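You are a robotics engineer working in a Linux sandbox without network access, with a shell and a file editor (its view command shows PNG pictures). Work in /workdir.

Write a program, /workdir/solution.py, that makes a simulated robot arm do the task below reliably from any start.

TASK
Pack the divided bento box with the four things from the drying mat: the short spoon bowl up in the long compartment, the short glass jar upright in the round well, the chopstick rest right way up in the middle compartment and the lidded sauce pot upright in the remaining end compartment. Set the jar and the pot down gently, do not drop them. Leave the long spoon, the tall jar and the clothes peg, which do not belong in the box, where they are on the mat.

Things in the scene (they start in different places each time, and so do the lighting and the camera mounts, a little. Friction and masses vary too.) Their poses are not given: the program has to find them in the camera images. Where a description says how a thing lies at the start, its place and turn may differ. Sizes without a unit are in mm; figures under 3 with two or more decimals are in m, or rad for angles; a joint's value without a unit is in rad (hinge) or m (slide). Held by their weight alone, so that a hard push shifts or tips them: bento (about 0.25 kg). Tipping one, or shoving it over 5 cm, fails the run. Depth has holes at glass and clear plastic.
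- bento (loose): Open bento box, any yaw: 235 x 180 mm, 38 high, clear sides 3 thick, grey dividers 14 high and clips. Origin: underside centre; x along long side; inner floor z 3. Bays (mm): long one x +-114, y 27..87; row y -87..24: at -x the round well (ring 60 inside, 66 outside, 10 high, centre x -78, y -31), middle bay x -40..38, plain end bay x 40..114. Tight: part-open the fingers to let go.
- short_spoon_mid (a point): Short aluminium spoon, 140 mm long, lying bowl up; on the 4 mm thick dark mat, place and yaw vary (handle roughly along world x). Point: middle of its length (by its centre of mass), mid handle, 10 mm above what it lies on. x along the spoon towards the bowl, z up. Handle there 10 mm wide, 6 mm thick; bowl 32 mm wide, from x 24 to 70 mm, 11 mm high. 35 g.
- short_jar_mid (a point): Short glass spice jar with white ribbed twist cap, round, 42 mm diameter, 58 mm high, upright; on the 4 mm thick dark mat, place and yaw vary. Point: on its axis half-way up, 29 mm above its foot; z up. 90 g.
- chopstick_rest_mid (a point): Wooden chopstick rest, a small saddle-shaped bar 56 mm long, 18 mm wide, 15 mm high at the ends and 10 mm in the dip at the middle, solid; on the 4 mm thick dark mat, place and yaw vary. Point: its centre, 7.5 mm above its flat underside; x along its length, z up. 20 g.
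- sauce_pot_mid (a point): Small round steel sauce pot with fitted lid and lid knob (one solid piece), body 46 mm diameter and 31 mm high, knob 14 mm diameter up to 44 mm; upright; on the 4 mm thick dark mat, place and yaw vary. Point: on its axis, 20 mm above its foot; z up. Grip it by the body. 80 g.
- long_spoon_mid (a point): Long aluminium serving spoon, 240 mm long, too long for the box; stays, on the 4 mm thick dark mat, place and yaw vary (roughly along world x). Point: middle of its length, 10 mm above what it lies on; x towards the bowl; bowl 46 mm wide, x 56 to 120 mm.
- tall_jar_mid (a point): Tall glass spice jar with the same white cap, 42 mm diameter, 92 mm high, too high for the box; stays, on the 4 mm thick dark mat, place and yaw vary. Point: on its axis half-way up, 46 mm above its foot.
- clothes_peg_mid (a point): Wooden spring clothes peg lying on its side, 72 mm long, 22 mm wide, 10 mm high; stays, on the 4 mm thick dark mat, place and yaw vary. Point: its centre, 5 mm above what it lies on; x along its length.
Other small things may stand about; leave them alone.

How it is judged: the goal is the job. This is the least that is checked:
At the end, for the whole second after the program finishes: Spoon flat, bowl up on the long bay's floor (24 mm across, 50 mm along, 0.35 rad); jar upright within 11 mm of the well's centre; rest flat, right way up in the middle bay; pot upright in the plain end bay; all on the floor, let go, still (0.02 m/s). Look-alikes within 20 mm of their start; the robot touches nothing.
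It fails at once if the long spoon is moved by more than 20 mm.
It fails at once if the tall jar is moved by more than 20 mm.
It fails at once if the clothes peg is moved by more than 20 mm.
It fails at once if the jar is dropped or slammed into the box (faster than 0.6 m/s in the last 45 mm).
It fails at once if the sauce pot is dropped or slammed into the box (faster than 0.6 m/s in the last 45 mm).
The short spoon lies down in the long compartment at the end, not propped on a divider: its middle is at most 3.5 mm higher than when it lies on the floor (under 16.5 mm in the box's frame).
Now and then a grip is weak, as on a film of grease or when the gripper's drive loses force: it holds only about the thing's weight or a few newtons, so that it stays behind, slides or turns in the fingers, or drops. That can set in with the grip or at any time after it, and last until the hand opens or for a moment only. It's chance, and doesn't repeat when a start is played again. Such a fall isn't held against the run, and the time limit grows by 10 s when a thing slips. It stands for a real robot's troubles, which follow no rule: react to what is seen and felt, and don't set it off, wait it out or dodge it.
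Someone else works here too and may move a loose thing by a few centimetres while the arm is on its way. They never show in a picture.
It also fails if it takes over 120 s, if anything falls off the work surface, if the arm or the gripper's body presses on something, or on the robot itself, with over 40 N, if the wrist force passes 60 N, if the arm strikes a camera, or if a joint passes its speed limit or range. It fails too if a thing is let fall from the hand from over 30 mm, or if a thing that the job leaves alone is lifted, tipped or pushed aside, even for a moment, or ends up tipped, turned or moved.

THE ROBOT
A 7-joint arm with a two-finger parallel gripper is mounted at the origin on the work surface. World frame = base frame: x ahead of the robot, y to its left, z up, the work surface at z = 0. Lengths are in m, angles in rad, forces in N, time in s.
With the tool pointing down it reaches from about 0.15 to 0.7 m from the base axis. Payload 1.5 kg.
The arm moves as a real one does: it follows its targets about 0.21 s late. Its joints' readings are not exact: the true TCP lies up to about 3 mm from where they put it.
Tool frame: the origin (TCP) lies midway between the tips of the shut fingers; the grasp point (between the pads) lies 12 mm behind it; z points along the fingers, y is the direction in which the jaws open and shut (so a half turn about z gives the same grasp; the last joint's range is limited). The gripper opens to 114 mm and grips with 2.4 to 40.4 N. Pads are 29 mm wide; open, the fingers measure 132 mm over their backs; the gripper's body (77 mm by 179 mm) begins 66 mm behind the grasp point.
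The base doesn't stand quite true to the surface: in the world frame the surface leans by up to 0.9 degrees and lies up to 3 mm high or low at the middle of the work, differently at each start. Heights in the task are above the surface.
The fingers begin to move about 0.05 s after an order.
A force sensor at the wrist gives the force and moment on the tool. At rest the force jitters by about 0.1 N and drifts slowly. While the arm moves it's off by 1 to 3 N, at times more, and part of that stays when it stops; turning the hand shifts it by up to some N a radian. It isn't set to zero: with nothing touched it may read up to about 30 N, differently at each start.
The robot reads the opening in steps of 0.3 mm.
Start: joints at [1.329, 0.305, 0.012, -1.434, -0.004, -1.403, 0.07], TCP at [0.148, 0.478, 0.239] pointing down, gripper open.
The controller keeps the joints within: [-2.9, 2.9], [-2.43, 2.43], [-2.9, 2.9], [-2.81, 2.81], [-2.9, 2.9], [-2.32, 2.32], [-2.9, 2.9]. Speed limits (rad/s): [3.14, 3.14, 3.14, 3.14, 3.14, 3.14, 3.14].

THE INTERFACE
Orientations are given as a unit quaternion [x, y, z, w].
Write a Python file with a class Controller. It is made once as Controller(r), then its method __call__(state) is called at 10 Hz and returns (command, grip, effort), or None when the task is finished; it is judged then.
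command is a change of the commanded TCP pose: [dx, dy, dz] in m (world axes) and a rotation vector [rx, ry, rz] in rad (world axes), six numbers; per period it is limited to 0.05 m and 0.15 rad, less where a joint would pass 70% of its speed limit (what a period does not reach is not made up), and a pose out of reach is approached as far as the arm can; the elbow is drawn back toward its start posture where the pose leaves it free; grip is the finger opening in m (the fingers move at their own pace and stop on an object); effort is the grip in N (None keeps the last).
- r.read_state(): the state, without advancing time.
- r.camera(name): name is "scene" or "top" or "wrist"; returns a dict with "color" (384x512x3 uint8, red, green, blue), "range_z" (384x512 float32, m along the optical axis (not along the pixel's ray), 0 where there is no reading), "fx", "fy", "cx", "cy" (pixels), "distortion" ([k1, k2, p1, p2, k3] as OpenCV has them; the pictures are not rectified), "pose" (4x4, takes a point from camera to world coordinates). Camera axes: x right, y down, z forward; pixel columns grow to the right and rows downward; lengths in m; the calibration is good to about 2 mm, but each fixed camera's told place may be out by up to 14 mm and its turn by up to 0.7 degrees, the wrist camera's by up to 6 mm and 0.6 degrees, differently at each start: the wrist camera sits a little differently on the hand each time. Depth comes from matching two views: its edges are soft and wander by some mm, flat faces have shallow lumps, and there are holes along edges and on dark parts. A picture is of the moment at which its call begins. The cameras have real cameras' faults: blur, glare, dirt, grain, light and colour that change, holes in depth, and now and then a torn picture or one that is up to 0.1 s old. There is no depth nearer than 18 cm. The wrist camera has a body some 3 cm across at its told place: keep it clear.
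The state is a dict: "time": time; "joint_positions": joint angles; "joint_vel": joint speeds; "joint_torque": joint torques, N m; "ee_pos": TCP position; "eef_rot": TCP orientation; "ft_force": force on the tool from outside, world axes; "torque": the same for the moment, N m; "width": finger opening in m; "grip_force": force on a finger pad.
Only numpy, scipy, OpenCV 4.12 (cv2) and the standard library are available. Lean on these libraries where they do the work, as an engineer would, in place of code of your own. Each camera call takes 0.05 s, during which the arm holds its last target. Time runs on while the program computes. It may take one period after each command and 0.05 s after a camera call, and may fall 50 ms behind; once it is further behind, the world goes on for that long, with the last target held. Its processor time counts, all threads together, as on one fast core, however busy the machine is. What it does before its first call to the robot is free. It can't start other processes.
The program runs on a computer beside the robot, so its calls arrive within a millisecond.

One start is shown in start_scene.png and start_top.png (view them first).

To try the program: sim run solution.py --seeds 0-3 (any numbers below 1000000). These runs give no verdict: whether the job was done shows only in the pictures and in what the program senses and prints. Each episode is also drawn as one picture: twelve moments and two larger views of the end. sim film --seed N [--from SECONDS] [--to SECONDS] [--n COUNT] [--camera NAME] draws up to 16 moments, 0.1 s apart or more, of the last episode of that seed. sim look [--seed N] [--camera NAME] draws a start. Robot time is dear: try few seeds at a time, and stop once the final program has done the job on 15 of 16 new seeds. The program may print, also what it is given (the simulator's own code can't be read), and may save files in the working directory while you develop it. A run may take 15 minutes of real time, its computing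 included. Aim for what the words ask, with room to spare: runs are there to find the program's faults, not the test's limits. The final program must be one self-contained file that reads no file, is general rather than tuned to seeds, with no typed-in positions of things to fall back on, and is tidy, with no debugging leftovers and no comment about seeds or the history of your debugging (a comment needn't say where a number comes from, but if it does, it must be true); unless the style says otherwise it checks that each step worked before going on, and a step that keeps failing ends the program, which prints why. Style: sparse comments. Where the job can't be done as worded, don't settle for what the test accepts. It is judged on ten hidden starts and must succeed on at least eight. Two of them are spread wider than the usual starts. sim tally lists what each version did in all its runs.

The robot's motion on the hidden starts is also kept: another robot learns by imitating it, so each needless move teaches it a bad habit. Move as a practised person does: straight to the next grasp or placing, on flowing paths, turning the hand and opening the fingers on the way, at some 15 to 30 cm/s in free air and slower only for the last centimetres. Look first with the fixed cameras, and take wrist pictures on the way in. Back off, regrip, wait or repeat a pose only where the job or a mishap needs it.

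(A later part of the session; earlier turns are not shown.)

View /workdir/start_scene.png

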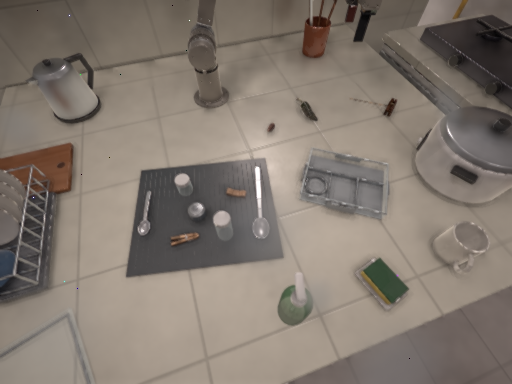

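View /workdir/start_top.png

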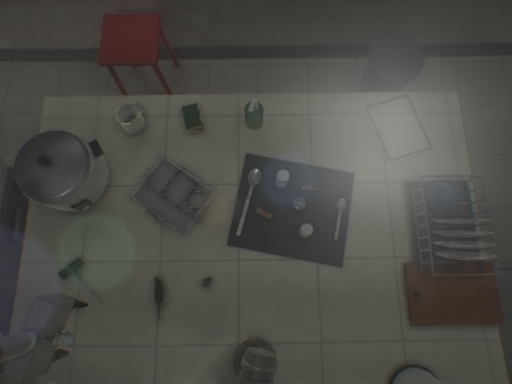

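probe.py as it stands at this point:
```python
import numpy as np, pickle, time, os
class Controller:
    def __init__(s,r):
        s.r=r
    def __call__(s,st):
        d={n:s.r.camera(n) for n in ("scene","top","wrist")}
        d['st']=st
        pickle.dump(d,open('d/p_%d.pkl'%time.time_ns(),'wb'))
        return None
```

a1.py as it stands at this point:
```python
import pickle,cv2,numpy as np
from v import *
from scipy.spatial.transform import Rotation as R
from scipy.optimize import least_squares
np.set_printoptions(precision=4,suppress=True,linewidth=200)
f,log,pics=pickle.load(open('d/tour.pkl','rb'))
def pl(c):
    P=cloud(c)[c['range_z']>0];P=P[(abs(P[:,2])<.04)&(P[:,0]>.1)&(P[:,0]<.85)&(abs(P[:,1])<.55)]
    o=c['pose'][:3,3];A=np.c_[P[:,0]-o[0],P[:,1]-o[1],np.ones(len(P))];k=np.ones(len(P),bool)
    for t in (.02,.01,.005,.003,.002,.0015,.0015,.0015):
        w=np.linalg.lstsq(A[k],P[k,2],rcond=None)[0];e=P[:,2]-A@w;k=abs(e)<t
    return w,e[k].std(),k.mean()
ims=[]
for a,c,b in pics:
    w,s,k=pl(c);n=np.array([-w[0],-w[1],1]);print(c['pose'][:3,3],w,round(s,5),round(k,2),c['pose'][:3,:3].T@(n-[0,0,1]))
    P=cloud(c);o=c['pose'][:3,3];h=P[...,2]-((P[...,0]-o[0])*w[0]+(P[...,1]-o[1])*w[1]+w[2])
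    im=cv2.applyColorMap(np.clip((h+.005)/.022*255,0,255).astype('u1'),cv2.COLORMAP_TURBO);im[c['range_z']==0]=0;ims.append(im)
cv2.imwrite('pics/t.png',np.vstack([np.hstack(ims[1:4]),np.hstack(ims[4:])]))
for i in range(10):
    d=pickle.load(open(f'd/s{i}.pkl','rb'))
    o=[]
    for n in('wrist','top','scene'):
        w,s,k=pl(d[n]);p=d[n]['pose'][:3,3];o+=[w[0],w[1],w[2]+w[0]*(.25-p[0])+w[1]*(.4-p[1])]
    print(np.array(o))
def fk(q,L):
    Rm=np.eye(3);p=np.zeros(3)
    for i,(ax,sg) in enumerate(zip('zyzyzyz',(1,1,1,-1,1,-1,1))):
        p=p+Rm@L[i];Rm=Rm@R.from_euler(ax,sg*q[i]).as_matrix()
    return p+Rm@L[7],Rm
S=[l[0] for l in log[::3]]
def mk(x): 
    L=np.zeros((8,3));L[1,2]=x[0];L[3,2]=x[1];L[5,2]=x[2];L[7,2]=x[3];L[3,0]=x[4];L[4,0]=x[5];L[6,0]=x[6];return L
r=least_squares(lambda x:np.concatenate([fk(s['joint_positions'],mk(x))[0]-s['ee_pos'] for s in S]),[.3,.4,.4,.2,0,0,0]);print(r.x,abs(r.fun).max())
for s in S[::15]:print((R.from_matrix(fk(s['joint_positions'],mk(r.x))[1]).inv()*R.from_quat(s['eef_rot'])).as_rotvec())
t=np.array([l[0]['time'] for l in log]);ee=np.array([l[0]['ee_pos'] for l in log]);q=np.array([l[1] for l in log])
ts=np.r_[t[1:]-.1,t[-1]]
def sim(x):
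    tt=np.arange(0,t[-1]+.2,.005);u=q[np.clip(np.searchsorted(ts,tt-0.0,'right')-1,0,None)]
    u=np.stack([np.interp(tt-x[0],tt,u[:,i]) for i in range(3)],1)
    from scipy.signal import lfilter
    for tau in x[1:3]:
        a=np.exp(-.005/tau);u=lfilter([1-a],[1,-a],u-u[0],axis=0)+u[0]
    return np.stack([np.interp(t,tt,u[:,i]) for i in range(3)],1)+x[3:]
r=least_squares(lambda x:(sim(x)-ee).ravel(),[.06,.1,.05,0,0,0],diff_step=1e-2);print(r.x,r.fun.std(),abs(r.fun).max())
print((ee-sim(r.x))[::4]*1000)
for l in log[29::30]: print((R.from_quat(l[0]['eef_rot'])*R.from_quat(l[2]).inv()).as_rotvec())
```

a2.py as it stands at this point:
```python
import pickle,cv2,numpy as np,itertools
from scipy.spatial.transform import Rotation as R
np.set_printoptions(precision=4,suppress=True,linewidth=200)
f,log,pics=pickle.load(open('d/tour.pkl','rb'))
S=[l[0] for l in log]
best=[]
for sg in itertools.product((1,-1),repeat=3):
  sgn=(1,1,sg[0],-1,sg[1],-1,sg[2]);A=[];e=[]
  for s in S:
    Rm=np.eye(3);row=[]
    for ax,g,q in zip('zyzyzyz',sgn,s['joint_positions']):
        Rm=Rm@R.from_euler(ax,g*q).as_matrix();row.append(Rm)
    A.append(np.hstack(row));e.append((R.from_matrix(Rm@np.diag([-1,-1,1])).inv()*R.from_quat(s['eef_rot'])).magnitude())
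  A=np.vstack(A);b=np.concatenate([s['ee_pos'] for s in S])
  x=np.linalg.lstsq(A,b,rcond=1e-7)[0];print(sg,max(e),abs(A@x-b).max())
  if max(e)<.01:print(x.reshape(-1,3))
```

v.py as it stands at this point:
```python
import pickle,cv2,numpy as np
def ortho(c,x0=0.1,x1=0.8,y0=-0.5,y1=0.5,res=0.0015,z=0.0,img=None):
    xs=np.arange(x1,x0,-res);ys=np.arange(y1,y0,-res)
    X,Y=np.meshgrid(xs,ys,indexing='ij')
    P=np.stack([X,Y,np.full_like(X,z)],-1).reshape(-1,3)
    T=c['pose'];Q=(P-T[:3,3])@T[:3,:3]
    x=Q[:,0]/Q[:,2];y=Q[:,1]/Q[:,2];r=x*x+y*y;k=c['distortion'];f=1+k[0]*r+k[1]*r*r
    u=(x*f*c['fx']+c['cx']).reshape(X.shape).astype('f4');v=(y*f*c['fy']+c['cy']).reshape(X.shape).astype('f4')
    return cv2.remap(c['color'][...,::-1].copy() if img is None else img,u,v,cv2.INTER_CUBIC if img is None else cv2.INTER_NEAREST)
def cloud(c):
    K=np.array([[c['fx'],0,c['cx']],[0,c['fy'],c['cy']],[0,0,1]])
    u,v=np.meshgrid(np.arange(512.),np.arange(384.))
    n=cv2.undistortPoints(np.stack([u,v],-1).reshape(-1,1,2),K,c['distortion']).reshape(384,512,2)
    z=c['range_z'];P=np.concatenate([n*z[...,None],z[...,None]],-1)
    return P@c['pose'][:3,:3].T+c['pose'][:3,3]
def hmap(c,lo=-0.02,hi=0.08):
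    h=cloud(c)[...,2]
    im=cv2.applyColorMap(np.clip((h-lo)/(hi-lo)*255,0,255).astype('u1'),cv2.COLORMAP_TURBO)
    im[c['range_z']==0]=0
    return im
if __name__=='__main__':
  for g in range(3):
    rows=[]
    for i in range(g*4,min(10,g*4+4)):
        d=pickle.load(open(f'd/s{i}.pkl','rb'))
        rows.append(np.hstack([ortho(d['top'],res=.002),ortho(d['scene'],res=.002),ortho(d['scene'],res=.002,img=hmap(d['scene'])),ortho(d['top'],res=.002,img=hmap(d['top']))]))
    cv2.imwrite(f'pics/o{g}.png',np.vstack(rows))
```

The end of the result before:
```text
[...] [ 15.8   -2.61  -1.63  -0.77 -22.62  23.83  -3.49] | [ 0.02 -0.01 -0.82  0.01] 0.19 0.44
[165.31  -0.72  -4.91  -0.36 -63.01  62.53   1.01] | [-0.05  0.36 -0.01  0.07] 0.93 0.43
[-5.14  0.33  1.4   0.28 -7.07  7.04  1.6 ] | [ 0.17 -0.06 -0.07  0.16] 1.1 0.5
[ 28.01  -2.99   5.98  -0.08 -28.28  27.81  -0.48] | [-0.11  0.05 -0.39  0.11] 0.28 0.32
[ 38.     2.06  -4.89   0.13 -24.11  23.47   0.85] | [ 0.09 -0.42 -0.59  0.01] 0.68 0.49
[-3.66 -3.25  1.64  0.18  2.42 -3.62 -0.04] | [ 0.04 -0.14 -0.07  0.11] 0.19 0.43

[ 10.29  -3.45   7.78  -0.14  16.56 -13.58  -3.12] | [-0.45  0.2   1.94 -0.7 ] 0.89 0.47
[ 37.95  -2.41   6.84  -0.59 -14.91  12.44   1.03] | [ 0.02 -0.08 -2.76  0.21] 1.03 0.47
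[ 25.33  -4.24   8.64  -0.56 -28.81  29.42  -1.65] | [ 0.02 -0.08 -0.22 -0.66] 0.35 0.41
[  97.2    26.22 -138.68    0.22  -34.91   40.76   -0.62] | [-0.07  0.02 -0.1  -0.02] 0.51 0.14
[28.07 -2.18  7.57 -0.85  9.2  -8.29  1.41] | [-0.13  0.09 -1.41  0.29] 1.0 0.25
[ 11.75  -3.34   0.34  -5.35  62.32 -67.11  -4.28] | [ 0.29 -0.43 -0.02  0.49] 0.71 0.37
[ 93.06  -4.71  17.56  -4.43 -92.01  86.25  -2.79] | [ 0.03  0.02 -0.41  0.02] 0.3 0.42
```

```bash
cd /workdir; cat > probe.py <<'E'
import numpy as np, pickle, time, os
class Controller:
    def __init__(s,r):
        s.r=r
    def __call__(s,st):
        d={n:[s.r.camera(n) for _ in range(3)] for n in ("scene","top","wrist")}
        d['st']=st
        f='d/m_%d.pkl'%time.time_ns()
        pickle.dump(d,open(f,'wb'));print(f)
        return None
E
sim run probe.py --seeds 10-33 | awk '/^seed/{s=$2; sub(":","",s)} /d\/m_/{print "mv",$1,"d/m" s ".pkl"}' | sh; ls d
python3 - <<'E'
import pickle,cv2,numpy as np
from v import *
ims=[ortho(pickle.load(open(f'd/m{i}.pkl','rb'))['top'][0],x0=.15,x1=.9,y0=-.62,y1=.62,res=.0025) for i in range(10,34)]
cv2.imwrite('pics/t.png',np.vstack([np.hstack(ims[i:i+4]) for i in range(0,24,4)]))
f,log,pics=pickle.load(open('d/tour.pkl','rb'))
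o=[]
for k,(cx,cy) in ((2,(.6,.33)),(2,(.53,.1)),(3,(.39,.245)),(5,(.65,-.27))):
    c=pics[k][1];h=cloud(c)[...,2].astype('f4');h[c['range_z']==0]=np.nan
    b=np.nanmedian(h);h-=b
    im=cv2.applyColorMap(np.clip(np.nan_to_num(h)/.045*255,0,255).astype('u1'),cv2.COLORMAP_TURBO);im[c['range_z']==0]=0
    o.append(im)
cv2.imwrite('pics/t2.png',cv2.resize(np.vstack([np.hstack(o[1:3]),np.hstack([o[3],c['color'][...,::-1]])]),None,fx=2,fy=2,interpolation=0))
E
```

View /workdir/pics/t.png

View /workdir/pics/t2.png

```text
m10.pkl
m11.pkl
m12.pkl
m13.pkl
m14.pkl
m15.pkl
m16.pkl
m17.pkl
m18.pkl
m19.pkl
m20.pkl
m21.pkl
m22.pkl
m23.pkl
m24.pkl
m25.pkl
m26.pkl
m27.pkl
m28.pkl
m29.pkl
m30.pkl
m31.pkl
m32.pkl
m33.pkl
s0.pkl
s1.pkl
s2.pkl
s3.pkl
s4.pkl
s5.pkl
s6.pkl
s7.pkl
s8.pkl
s9.pkl
tour.pkl
```

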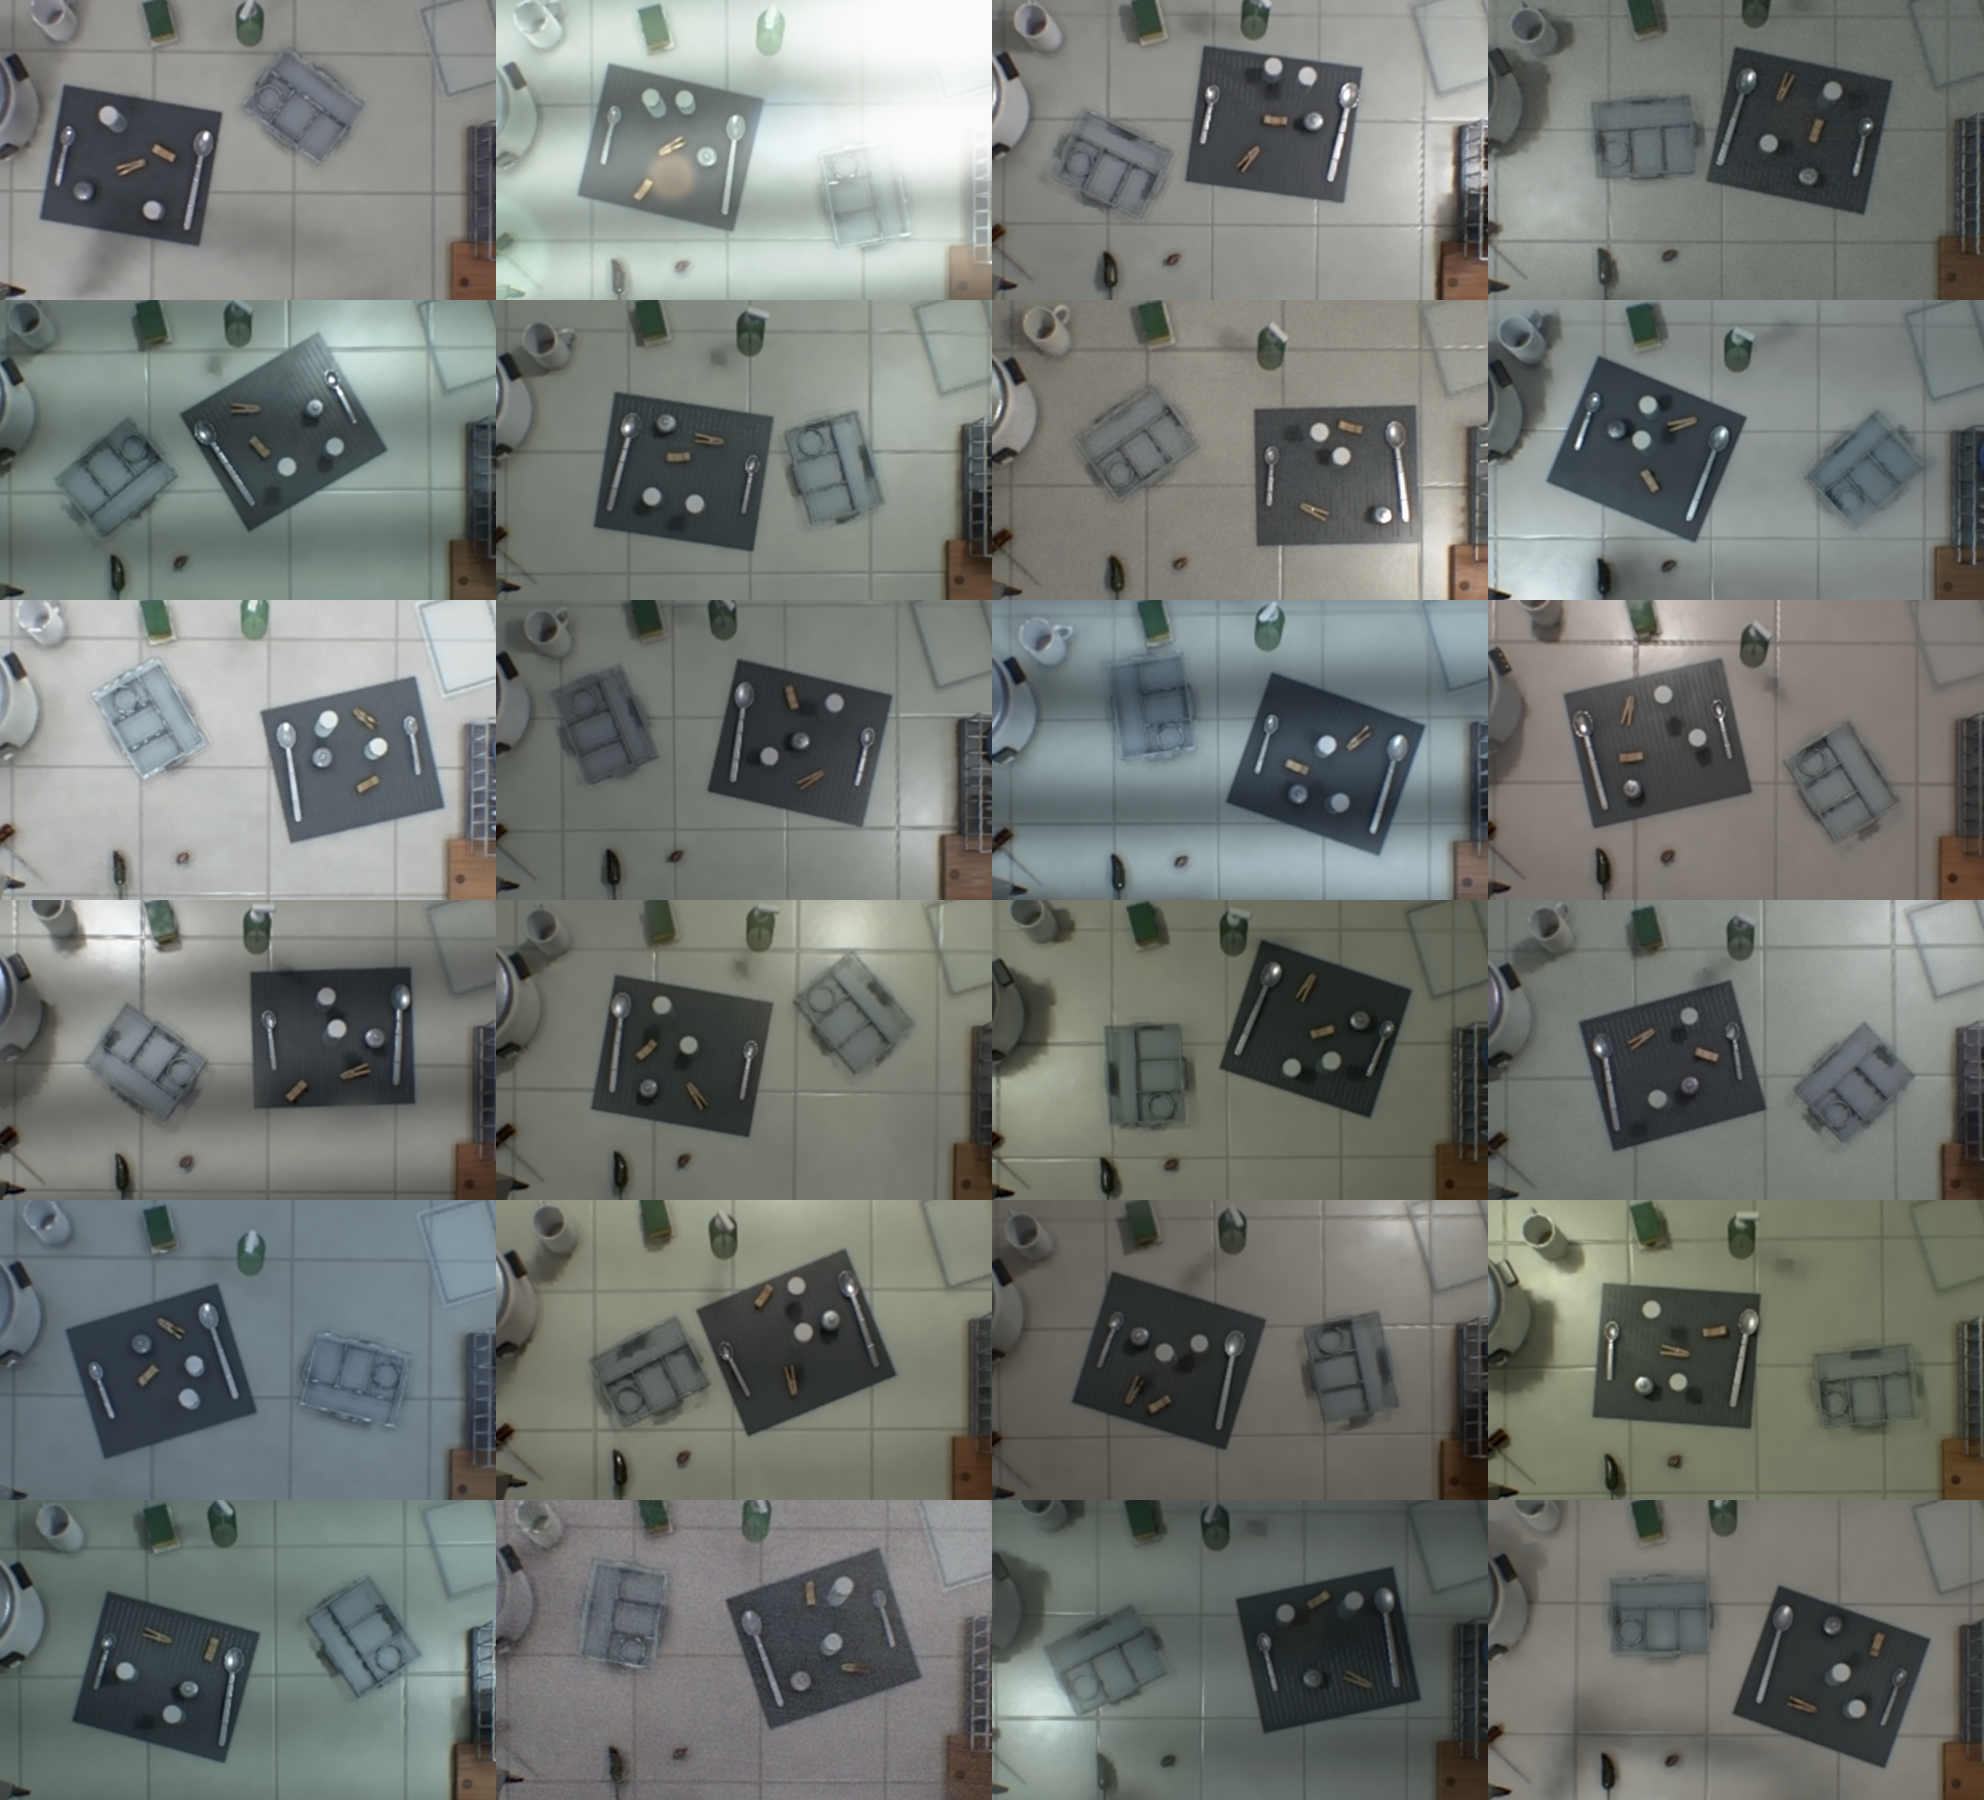

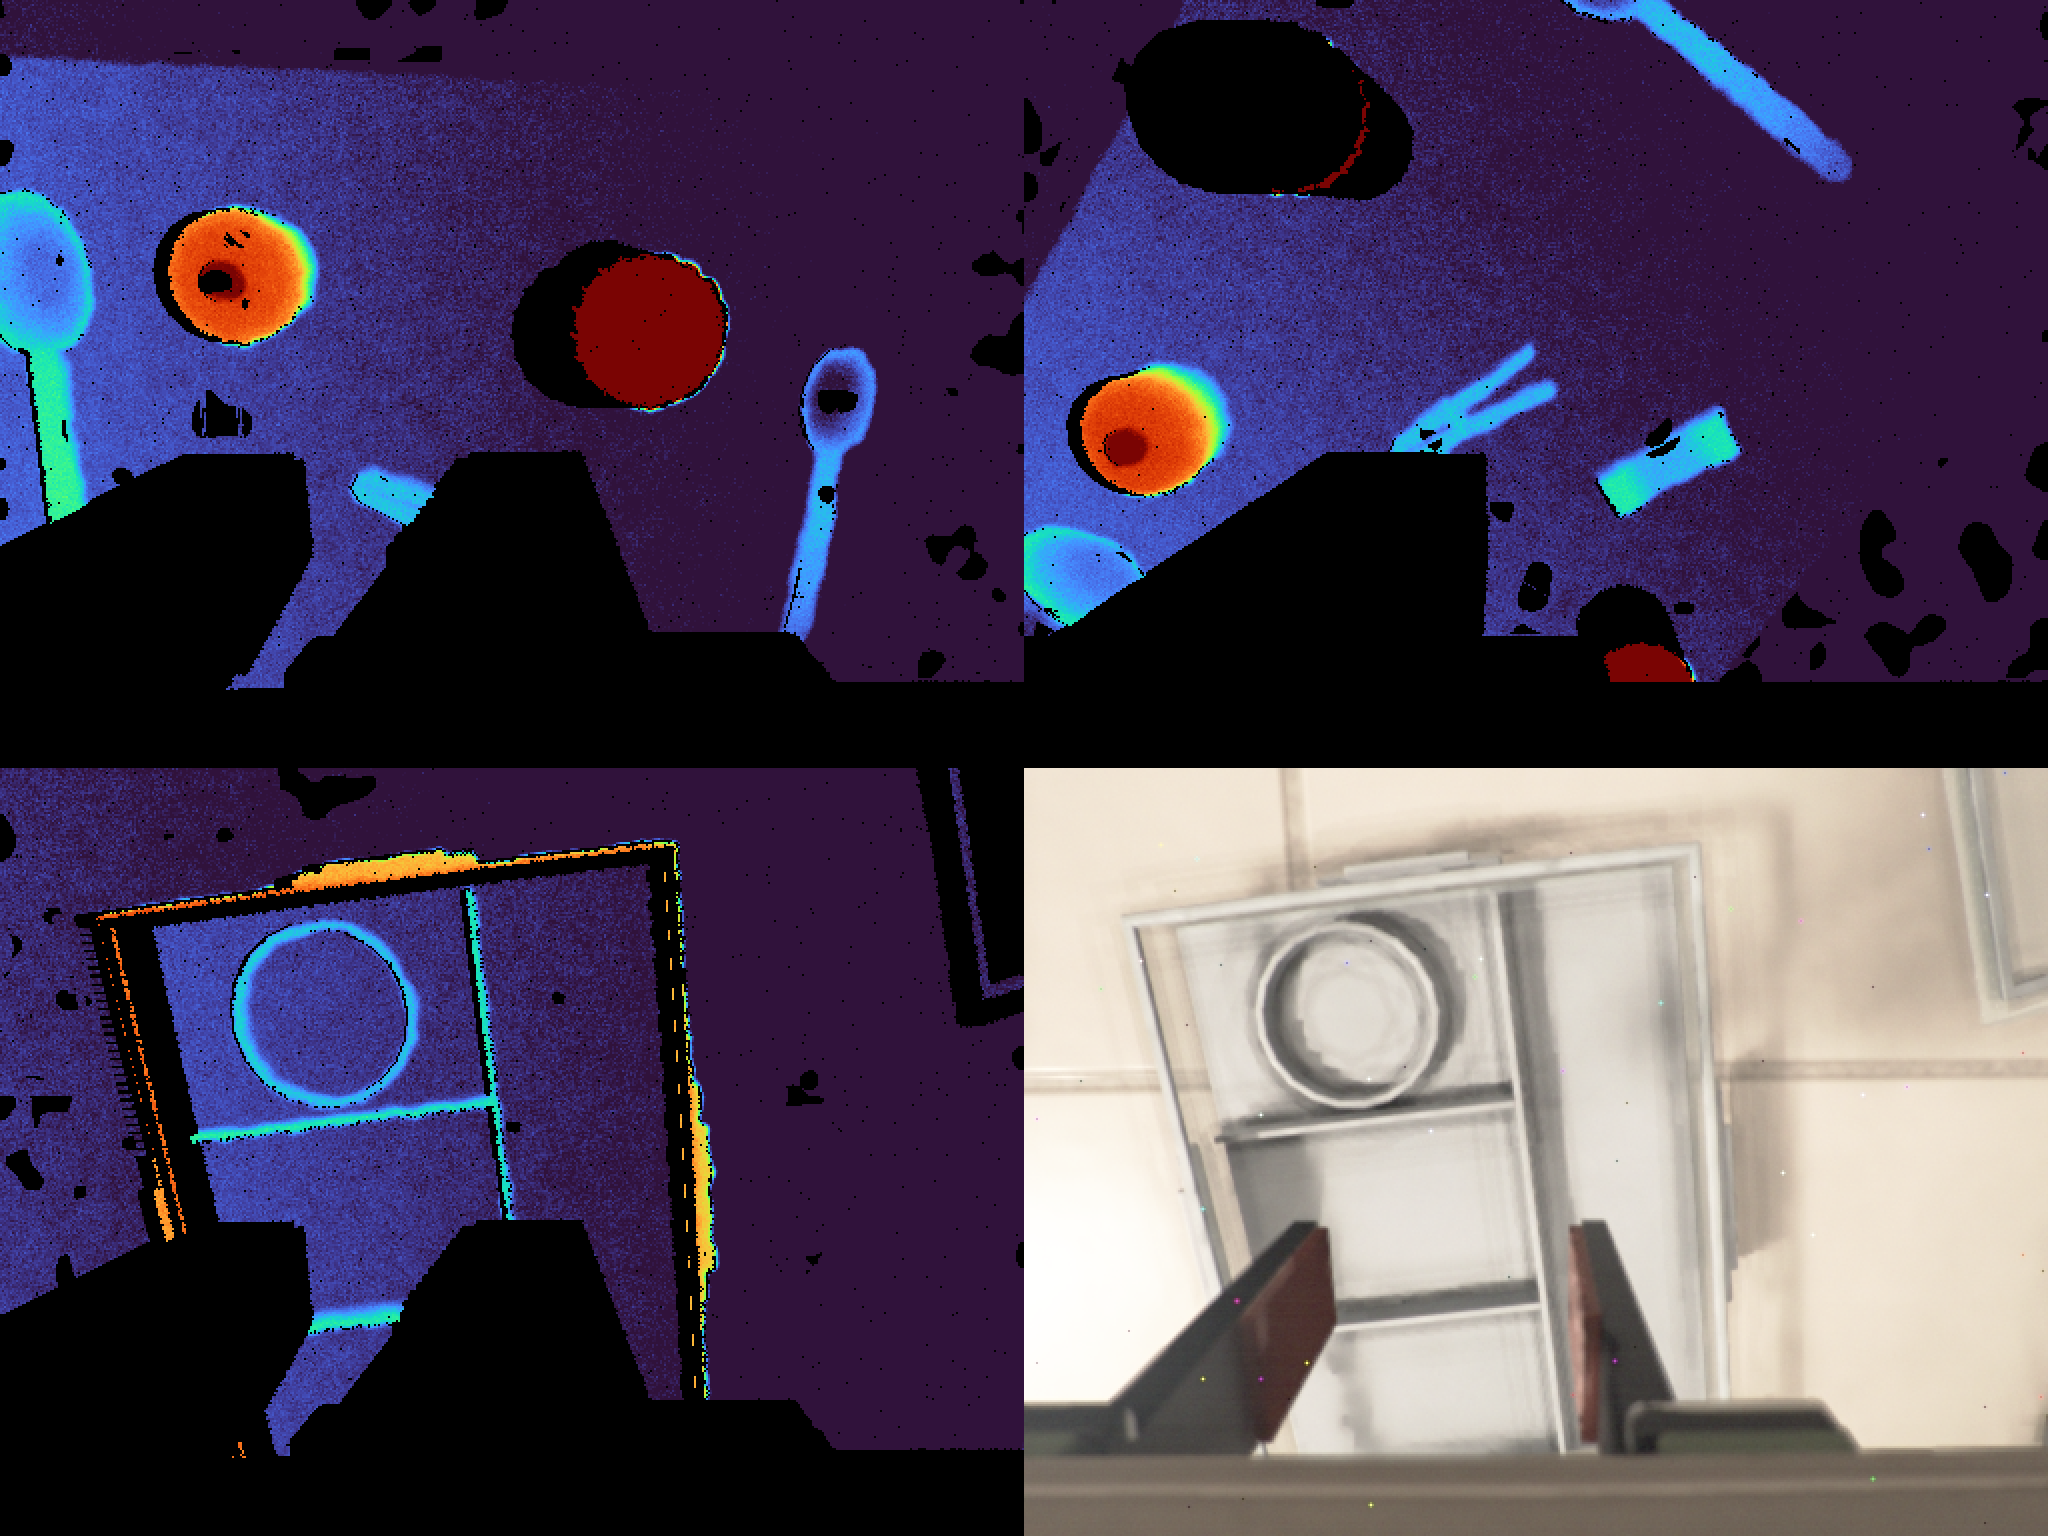

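```bash
cd /workdir; cat > p1.py <<'E'
"""Pack the bento box: jar, sauce pot, chopstick rest and short spoon.

The fixed cameras give a first map, the wrist camera refines it on the way to each grasp and
placing, and the wrist force tells when a thing has touched down. Units are m, rad, N and s.
A hand pose is [x, y, z, yaw, pitch, roll], with the fingers straight down at zero pitch and roll.
"""
from dataclasses import dataclass, field
from functools import lru_cache
from itertools import product

import cv2
import numpy as np
from scipy.interpolate import CubicHermiteSpline
from scipy.ndimage import map_coordinates
from scipy.optimize import least_squares
from scipy.spatial.transform import Rotation

cv2.setNumThreads(1)

MM = 0.001
MAT = 4 * MM
FLOOR = 3 * MM
REACH = 0.80


class Failure(Exception):
    """The job cannot go on."""


def wrap(angle, period=2 * np.pi):
    return (angle + period / 2) % period - period / 2


def turned(xy, yaw):
    c, s = np.cos(yaw), np.sin(yaw)
    return np.asarray(xy, float) @ np.array([[c, s], [-s, c]])


# ---------------------------------------------------------------- shapes

SHEET = 140
SHEET_X, SHEET_Y = np.meshgrid(*[np.arange(-SHEET, SHEET + 1.0)] * 2)


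def oval(a, b, x=0, y=0):
    return np.hypot((SHEET_X - x) / a, (SHEET_Y - y) / b) <= 1


def slab(x0, x1, y0, y1):
    return (SHEET_X >= x0) & (SHEET_X <= x1) & (SHEET_Y >= y0) & (SHEET_Y <= y1)


class Pattern:
    """Matched filter for an outline drawn in mm: its inside counts for, a margin against."""

    def __init__(self, inside, gap=1.5, margin=8, ignore=None):
        away = cv2.distanceTransform(np.uint8(~inside), cv2.DIST_L2, 5)
        around = (away > gap) & (away <= margin)
        if ignore is not None:
            around &= ~ignore
        self.weights = np.float32(inside / inside.sum() - around / around.sum())
        self.radius = np.hypot(SHEET_X, SHEET_Y)[inside | around].max() * MM
        self.cache = {}

    def kernel(self, yaw, cell):
        if cell not in self.cache:
            self.cache[cell] = cv2.GaussianBlur(self.weights, (0, 0), 0.5 * cell / MM)
        n, scale = int(self.radius / cell) + 1, cell / MM
        axes = turned(np.eye(2), -yaw).T * scale
        warp = np.c_[axes, SHEET - axes @ [n, n]]
        flags = cv2.INTER_LINEAR | cv2.WARP_INVERSE_MAP
        return cv2.warpAffine(self.cache[cell], warp, (2 * n + 1,) * 2, flags=flags) * scale ** 2


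def columns(outline, top, pitch=6):
    """Points filling an outline from `top` (mm) downwards, for clearance checks."""
    contours = cv2.findContours(np.uint8(outline), cv2.RETR_LIST, cv2.CHAIN_APPROX_NONE)[0]
    rim = np.vstack([c[::pitch, 0] for c in contours]) - SHEET
    return np.vstack([np.c_[rim, np.full(len(rim), z)] for z in np.arange(top, 4, -18)]) * MM


class Shape:
    """A thing in one posture, as seen from above; sizes are given in mm."""

    def __init__(self, outline, band, face, top, period, hollow=None):
        inside = outline if hollow is None else outline & ~hollow
        self.pattern = Pattern(inside, ignore=hollow)
        self.band = np.array(band) * MM
        self.face, self.top = face * MM, top * MM
        self.period = period
        self.points = columns(outline, top)


SHAPES = {
    "jar": Shape(oval(21, 21), (52, 65), 58, 58, 0),
    "tall jar": Shape(oval(21, 21), (85, 100), 92, 92, 0),
    "pot": Shape(oval(23, 23), (27, 47), 33, 44, 0),
    "rest": Shape(slab(-28, 28, -9, 9), (6, 21), 12, 15, np.pi),
    "peg": Shape(slab(-36, 36, -9, 9), (5, 15), 10, 11, np.pi),
    "spoon": Shape(slab(-70, 26, -5, 5) | oval(23, 16, 47), (4.5, 18), 10, 13, 2 * np.pi, oval(19, 12, 47)),
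    "long spoon": Shape(slab(-120, 58, -7, 7) | oval(32, 23, 88), (4.5, 22), 12, 17, 2 * np.pi, oval(27, 18, 88)),
}

RING = oval(33, 33, -78, -31) & ~oval(30, 30, -78, -31)
DIVIDERS = slab(-114, 114, 24, 27) | slab(-42, -40, -87, 24) | slab(38, 40, -87, 24)
WALLS = slab(-117, 117, -90, 90) & ~slab(-114, 114, -87, 87)
CLIPS = (slab(-30, 30, -98, 98) | slab(-126, 126, -30, 30)) & ~slab(-117, 117, -90, 90)
BOX_INSIDE = Pattern(RING | DIVIDERS, 2.5, 9)
BOX_RIM = Pattern(WALLS, 3, 9, CLIPS)
BOX_WALLS = Pattern(slab(-121, 121, -94, 94) & ~slab(-110, 110, -83, 83), 6, 18)
BOX_POINTS = np.vstack([columns(WALLS | CLIPS, 38, 12), columns(DIVIDERS, 17, 12), columns(RING, 13, 12)])


@dataclass
class Thing:
    """Where a thing is believed to be; `base` is the height of what it stands on."""
    name: str
    xy: np.ndarray
    yaw: float
    base: float
    score: float = 0.0
    sightings: list = field(default_factory=list)

    def world(self, points):
        return np.c_[turned(points[:, :2], self.yaw) + self.xy, points[:, 2] + self.base]


# ---------------------------------------------------------------- pictures

@lru_cache
def pixel_rays(fx, fy, cx, cy, distortion, size):
    matrix = np.array([[fx, 0, cx], [0, fy, cy], [0, 0, 1]])
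    pixels = np.mgrid[:size[0], :size[1]][::-1].reshape(2, -1).T.astype(np.float32)
    rays = cv2.undistortPoints(pixels[:, None], matrix, np.array(distortion)).reshape(*size, 2)
    return np.dstack([rays, np.ones(size, np.float32)])


class Grid:
    """A patch of the work surface in square cells; columns run along x and rows along y."""

    def __init__(self, centre, half, cell):
        self.cell = cell
        n = np.ceil(np.broadcast_to(half, 2) / cell).astype(int)
        self.corner = np.asarray(centre) - n * cell
        self.size = tuple(2 * n + 1)

    def xy(self):
        return np.dstack(np.meshgrid(*map(np.arange, self.size))) * self.cell + self.corner


class View:
    """Pictures from one camera pose, with heights above the plane of the work surface."""

    def __init__(self, shots, mount_error=np.zeros(3)):
        shot = shots[-1]
        self.pose = shot["pose"].copy()
        self.pose[:3, 3] += self.pose[:3, :3] @ mount_error
        self.matrix = np.array([[shot["fx"], 0, shot["cx"]], [0, shot["fy"], shot["cy"]], [0, 0, 1]])
        self.distortion = np.asarray(shot["distortion"], float)
        self.color, self.depth = shot["color"], shot["range_z"]
        if len(shots) == 3:
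            middle = lambda a, b, c: np.maximum(np.minimum(a, b), np.minimum(np.maximum(a, b), c))
            self.color = middle(*[s["color"] for s in shots])
            self.depth = middle(*[s["range_z"] for s in shots])
        self.rays = pixel_rays(shot["fx"], shot["fy"], shot["cx"], shot["cy"],
                               tuple(self.distortion), self.depth.shape)
        self.points = self.plane = self.height = None

    def level(self, centre, radius, tolerance):
        """Fit the dominant near-horizontal plane around `centre`; False if too little of it shows."""
        self.points = cv2.transform(self.rays * self.depth[..., None], self.pose[:3])
        p = self.points[::5, ::5][self.depth[::5, ::5] > 0]
        p = p[(np.linalg.norm(p[:, :2] - centre, axis=1) < radius) & (abs(p[:, 2]) < 0.05)]
        if len(p) < 150:
            return False
        p = p[::1 + len(p) // 1500]
        design = np.c_[p[:, :2], np.ones(len(p))]
        triples = np.random.default_rng(0).integers(len(p), size=(120, 3))
        planes = (np.linalg.pinv(design[triples]) @ p[triples, 2:])[..., 0]
        votes = (abs(planes @ design.T - p[:, 2]) < tolerance).sum(1)
        self.plane = planes[np.argmax(votes * (np.hypot(planes[:, 0], planes[:, 1]) < 0.06))]
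        for _ in range(3):
            flat = abs(design @ self.plane - p[:, 2]) < 1.5 * tolerance
            self.plane = np.linalg.lstsq(design[flat], p[flat, 2], rcond=None)[0]
        self.height = cv2.transform(self.points, np.array([[*-self.plane[:2], 1, -self.plane[2]]]))
        self.height[self.depth == 0] = np.nan
        return True

    def ground(self, xy):
        return xy @ self.plane[:2] + self.plane[2]

    def sample(self, image, grid, height, outside=np.nan):
        """`image` as it lies on the plane `height` above the surface."""
        slope = self.plane[:2] * grid.cell
        to_world = np.array([[grid.cell, 0, grid.corner[0]], [0, grid.cell, grid.corner[1]],
                             [*slope, self.ground(grid.corner) + height]])
        to_world[:, 2] -= self.pose[:3, 3]
        to_grid = np.linalg.inv(self.pose[:3, :3].T @ to_world)
        maps = cv2.initUndistortRectifyMap(self.matrix, self.distortion, to_grid, np.eye(3), grid.size, cv2.CV_32FC1)
        mode = cv2.INTER_NEAREST if image is self.height else cv2.INTER_LINEAR
        return cv2.remap(image, *maps, mode, borderValue=(outside,) * 3)

    def band(self, grid, height, low, high):
        """+1/2 where the surface lies between two heights, -1/2 where not, 0 where unknown."""
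        h = self.sample(self.height, grid, height)
        return np.float32((h >= low) & (h <= high)) - 0.5 * np.isfinite(h).astype(np.float32)


def vertex(before, at, after):
    curve = before - 2 * at + after
    return np.clip(0.5 * (before - after) / curve, -1, 1) if curve < 0 else 0.0


def match(grid, layers, yaws):
    """Best (xy, yaw, score) of the patterns on their feature maps, given as (pattern, map) pairs."""
    rim = max(int(pattern.radius / grid.cell) + 1 for pattern, _ in layers)
    scores = 0
    for pattern, feature in layers:
        trim = rim - int(pattern.radius / grid.cell) - 1
        feature = np.float32(feature[trim:feature.shape[0] - trim, trim:feature.shape[1] - trim])
        scores += np.array([cv2.matchTemplate(feature, pattern.kernel(yaw, grid.cell), cv2.TM_CCORR) for yaw in yaws])
    best = np.array(np.unravel_index(scores.argmax(), scores.shape))
    peak = best.astype(float)
    for axis, step in enumerate(np.eye(3, dtype=int)):
        if 0 < best[axis] < scores.shape[axis] - 1:
            peak[axis] += vertex(*[scores[tuple(best + k * step)] for k in (-1, 0, 1)])
    xy = grid.corner + (peak[:0:-1] + rim) * grid.cell
    return xy, np.interp(peak[0], np.arange(len(yaws)), yaws), scores.max() / len(layers)


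def fan(yaw, half, step):
    n = int(half / step)
    return yaw + step * np.arange(-n, n + 1)


# ---------------------------------------------------------------- first map, from the fixed cameras

def top_hat(image, size):
    kernel = cv2.getStructuringElement(cv2.MORPH_RECT, (size, size))
    return cv2.morphologyEx(image, cv2.MORPH_TOPHAT, kernel)


def log_color(view, grid, height):
    return np.log(np.float32(view.sample(view.color, grid, height, 128)) + 12)


def align(views, grid):
    """Shift and turn two views so that they meet half-way."""
    edges = []
    for view in views:
        grey = log_color(view, grid, MAT)[..., 1]
        edges.append(np.clip(cv2.GaussianBlur(grey, (0, 0), 1) - cv2.GaussianBlur(grey, (0, 0), 4), -0.1, 0.1))
    pad, middle = int(0.06 / grid.cell), (np.array(grid.size) - 1) / 2
    fits = []
    for angle in np.arange(-1.5, 1.6, 0.5):
        rotated = cv2.warpAffine(edges[1], cv2.getRotationMatrix2D(tuple(middle), -angle, 1), grid.size)
        _, score, _, at = cv2.minMaxLoc(cv2.matchTemplate(edges[0], rotated[pad:-pad, pad:-pad], cv2.TM_CCORR))
        fits.append((score, np.radians(angle), at))
    _, angle, at = max(fits)
    shift, pivot = (np.array(at) - pad) * grid.cell, grid.corner + middle * grid.cell
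    for view, share in zip(views, (-0.5, 0.5)):
        move = np.eye(4)
        move[:2, :2] = turned(np.eye(2), share * angle).T
        move[:2, 3] = pivot + share * shift - turned(pivot, share * angle)
        view.pose = move @ view.pose


def survey_box(views, area):
    def layers(grid):
        holes = [v.sample(np.float32(v.depth == 0), grid, 20 * MM, 0) for v in views]
        ridges = []
        for view in views:
            flat = cv2.GaussianBlur(np.nan_to_num(view.height), (0, 0), 0.7)
            ridges.append(np.clip(view.sample(flat, grid, 12 * MM, 0), 0, 12 * MM) / (5 * MM))
        return [(BOX_WALLS, np.mean(holes, 0)), (BOX_INSIDE, np.mean(ridges, 0))]

    grid = Grid(area[0], area[1] + 0.08, 7 * MM)
    xy, yaw, _ = match(grid, layers(grid)[:1], fan(0, np.pi / 2, 0.1))
    grid = Grid(xy, BOX_WALLS.radius + 0.02, 3 * MM)
    fine = layers(grid)
    return max((match(grid, fine, fan(yaw + flip, 0.1, 0.033)) for flip in (0, np.pi)), key=lambda fit: fit[2])


def survey(views):
    """The box, the things on the mat and points on whatever else stands about."""
    area = np.array([[0.55, 0.0], [0.30, 0.55]])
    for step in range(2):
        if not all([view.level(area[0], 0.45, 2 * MM) for view in views]):
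            raise Failure("the fixed cameras do not show the work surface")
        if step == 0:
            align(views, Grid(*area, 3 * MM))
    things = {}

    def add(name, xy, yaw, score, rise=MAT):
        if score < 0.15:
            raise Failure(f"the fixed cameras do not show the {name}")
        things[name] = Thing(name, xy, yaw, rise + np.mean([v.ground(xy) for v in views]) / 3, score)

    add("box", *survey_box(views, area), rise=0)

    grid = Grid(*area, 4 * MM)
    grey = np.mean([log_color(view, grid, MAT)[..., 1] for view in views], 0)
    grey = cv2.medianBlur(grey, 5)
    dark = -top_hat(-(grey - top_hat(grey, 15)), 121)
    depth = cv2.blur(dark, (61, 61))
    row, col = np.unravel_index(depth.argmin(), depth.shape)
    mat = grid.corner + np.array([col, row]) * grid.cell

    grid = Grid(mat, 0.36, 3 * MM)
    cells = grid.xy()
    on_mat = cv2.warpAffine(dark, np.c_[np.eye(2) * 0.75, (grid.corner - Grid(*area, 4 * MM).corner) / (4 * MM)],
                            grid.size, flags=cv2.WARP_INVERSE_MAP) < 0.4 * depth.min()
    labels = cv2.connectedComponents(cv2.morphologyEx(np.uint8(on_mat), cv2.MORPH_OPEN, np.ones((25, 25))))[1]
    hull = cv2.convexHull(cv2.findNonZero(np.uint8(labels == labels[len(labels) // 2, len(labels) // 2])))
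    free = cv2.fillConvexPoly(np.zeros(grid.size, np.float32), hull, 1)

    def blank(thing, margin):
        points = (thing.world(SHAPES[thing.name].points)[:, :2] - grid.corner) / grid.cell
        outline = cv2.convexHull(np.int32(points.round()))
        cv2.fillConvexPoly(free, outline, 0)
        cv2.polylines(free, [outline], True, 0, int(2 * margin / grid.cell))

    for name in ("tall jar", "jar", "pot"):
        shape = SHAPES[name]
        low, high = shape.band + MAT + np.array([-5, 3]) * MM
        raised = np.mean([view.band(grid, shape.face + MAT, low, high) for view in views], 0)
        add(name, *match(grid, [(shape.pattern, (raised + 0.5) * cv2.dilate(free, np.ones((5, 5))))], [0.0]))
        blank(things[name], 6 * MM)

    bright, wood = [], []
    for view in views:
        color = cv2.GaussianBlur(log_color(view, grid, MAT + 10 * MM), (0, 0), 0.6)
        clear = np.nan_to_num(view.sample(view.height, grid, MAT + 10 * MM), nan=1) < 0.026
        clear = cv2.erode(np.float32(cv2.medianBlur(np.uint8(clear), 3)), np.ones((3, 3))) * free
        for maps, feature, rank in ((bright, color[..., 1], 97), (wood, color[..., 0] - color[..., 2], 99.3)):
            feature = top_hat(feature, 17) * clear
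            usual, strong = np.percentile(feature[free > 0], [50, rank])
            maps.append(np.clip((feature - usual) / (strong - usual), 0, 1))
    wood = np.mean(wood, 0)
    metal = np.mean(bright, 0) * (1 - wood)

    for name in ("long spoon", "spoon"):
        yaws = np.r_[fan(0, 0.9, 0.06), fan(np.pi, 0.9, 0.06)]
        add(name, *match(grid, [(SHAPES[name].pattern, metal * free)], yaws))
        blank(things[name], 12 * MM)

    pieces = []
    for _ in range(2):
        xy = match(grid, [(SHAPES["rest"].pattern, wood * free)], fan(0, np.pi / 2, 0.26))[0]
        patch = Grid(xy, 0.06, grid.cell)
        local = cv2.getRectSubPix(wood * free, patch.size, tuple((xy - grid.corner) / grid.cell))
        pieces.append({name: match(patch, [(SHAPES[name].pattern, local)], fan(0, 1.7, 0.1)) for name in ("rest", "peg")})
        blank(Thing("peg", *pieces[-1]["peg"][:2], 0), 8 * MM)
    peg, rest = sorted(pieces, key=lambda fits: fits["rest"][2] / fits["peg"][2])
    DBG.append([round(float(f["rest"][2] / f["peg"][2]), 2) for f in (peg, rest)])
    add("rest", *rest["rest"])
    add("peg", *peg["peg"])
    return things

DBG=[]
E
cat > t1.py <<'E'
import pickle,cv2,numpy as np,time,glob,sys,importlib
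S=importlib.import_module(sys.argv[1])
ims=[]
for f in [f'd/s{i}.pkl' for i in range(10)]+sorted(glob.glob('d/m*.pkl')):
    d=pickle.load(open(f,'rb'))
    t=time.process_time()
    views=[S.View(d[n] if isinstance(d[n],list) else [d[n]]) for n in('top','scene')]
    try: th=S.survey(views)
    except S.Failure as e: print(f,e);continue
    if isinstance(th,tuple): th=th[0]
    print(f,round(time.process_time()-t,2),{k:round(float(v.score),2) for k,v in th.items()},getattr(S,'DBG',[0])[-1])
    g=S.Grid([.55,0],[.3,.55],.002)
    im=np.uint8(np.mean([v.sample(v.color,g,.012,0) for v in views],0))[...,::-1].copy()
    for (k,v),c in zip(th.items(),[(0,255,0),(0,0,255),(0,255,0),(255,0,0),(0,0,255),(0,255,0),(0,255,0),(0,0,255)]):
        P=v.world(S.BOX_POINTS if k=='box' else S.SHAPES[k].points)
        for p in (P[:,:2]-g.corner)/g.cell: cv2.circle(im,(int(p[0]+.5),int(p[1]+.5)),0,c,-1)
    ims.append(np.ascontiguousarray(im.transpose(1,0,2)[::-1,::-1]))
while len(ims)%18: ims.append(ims[0]*0)
for k in range(len(ims)//18): cv2.imwrite(f'pics/sv{k}.png',np.vstack([np.hstack(ims[i:i+3]) for i in range(k*18,k*18+18,3)]))
E
OMP_NUM_THREADS=1 python3 t1.py p1
```

View /workdir/pics/sv0.png

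View /workdir/pics/sv1.png

```text
Traceback (most recent call last):
  File "/workdir/t1.py", line 8, in <module>
    try: th=S.survey(views)
            ~~~~~~~~^^^^^^^
  File "/workdir/p1.py", line 351, in survey
    local = cv2.getRectSubPix(wood * free, patch.size, tuple((xy - grid.corner) / grid.cell))
cv2.error: OpenCV(4.12.0) /io/opencv/modules/imgproc/src/samplers.cpp:420: error: (-210:Unsupported format or combination of formats) Unsupported combination of input and output formats in function 'getRectSubPix'
```

```text
The path /workdir/pics/sv0.png does not exist. Please provide a valid path.
```

```text
The path /workdir/pics/sv1.png does not exist. Please provide a valid path.
```

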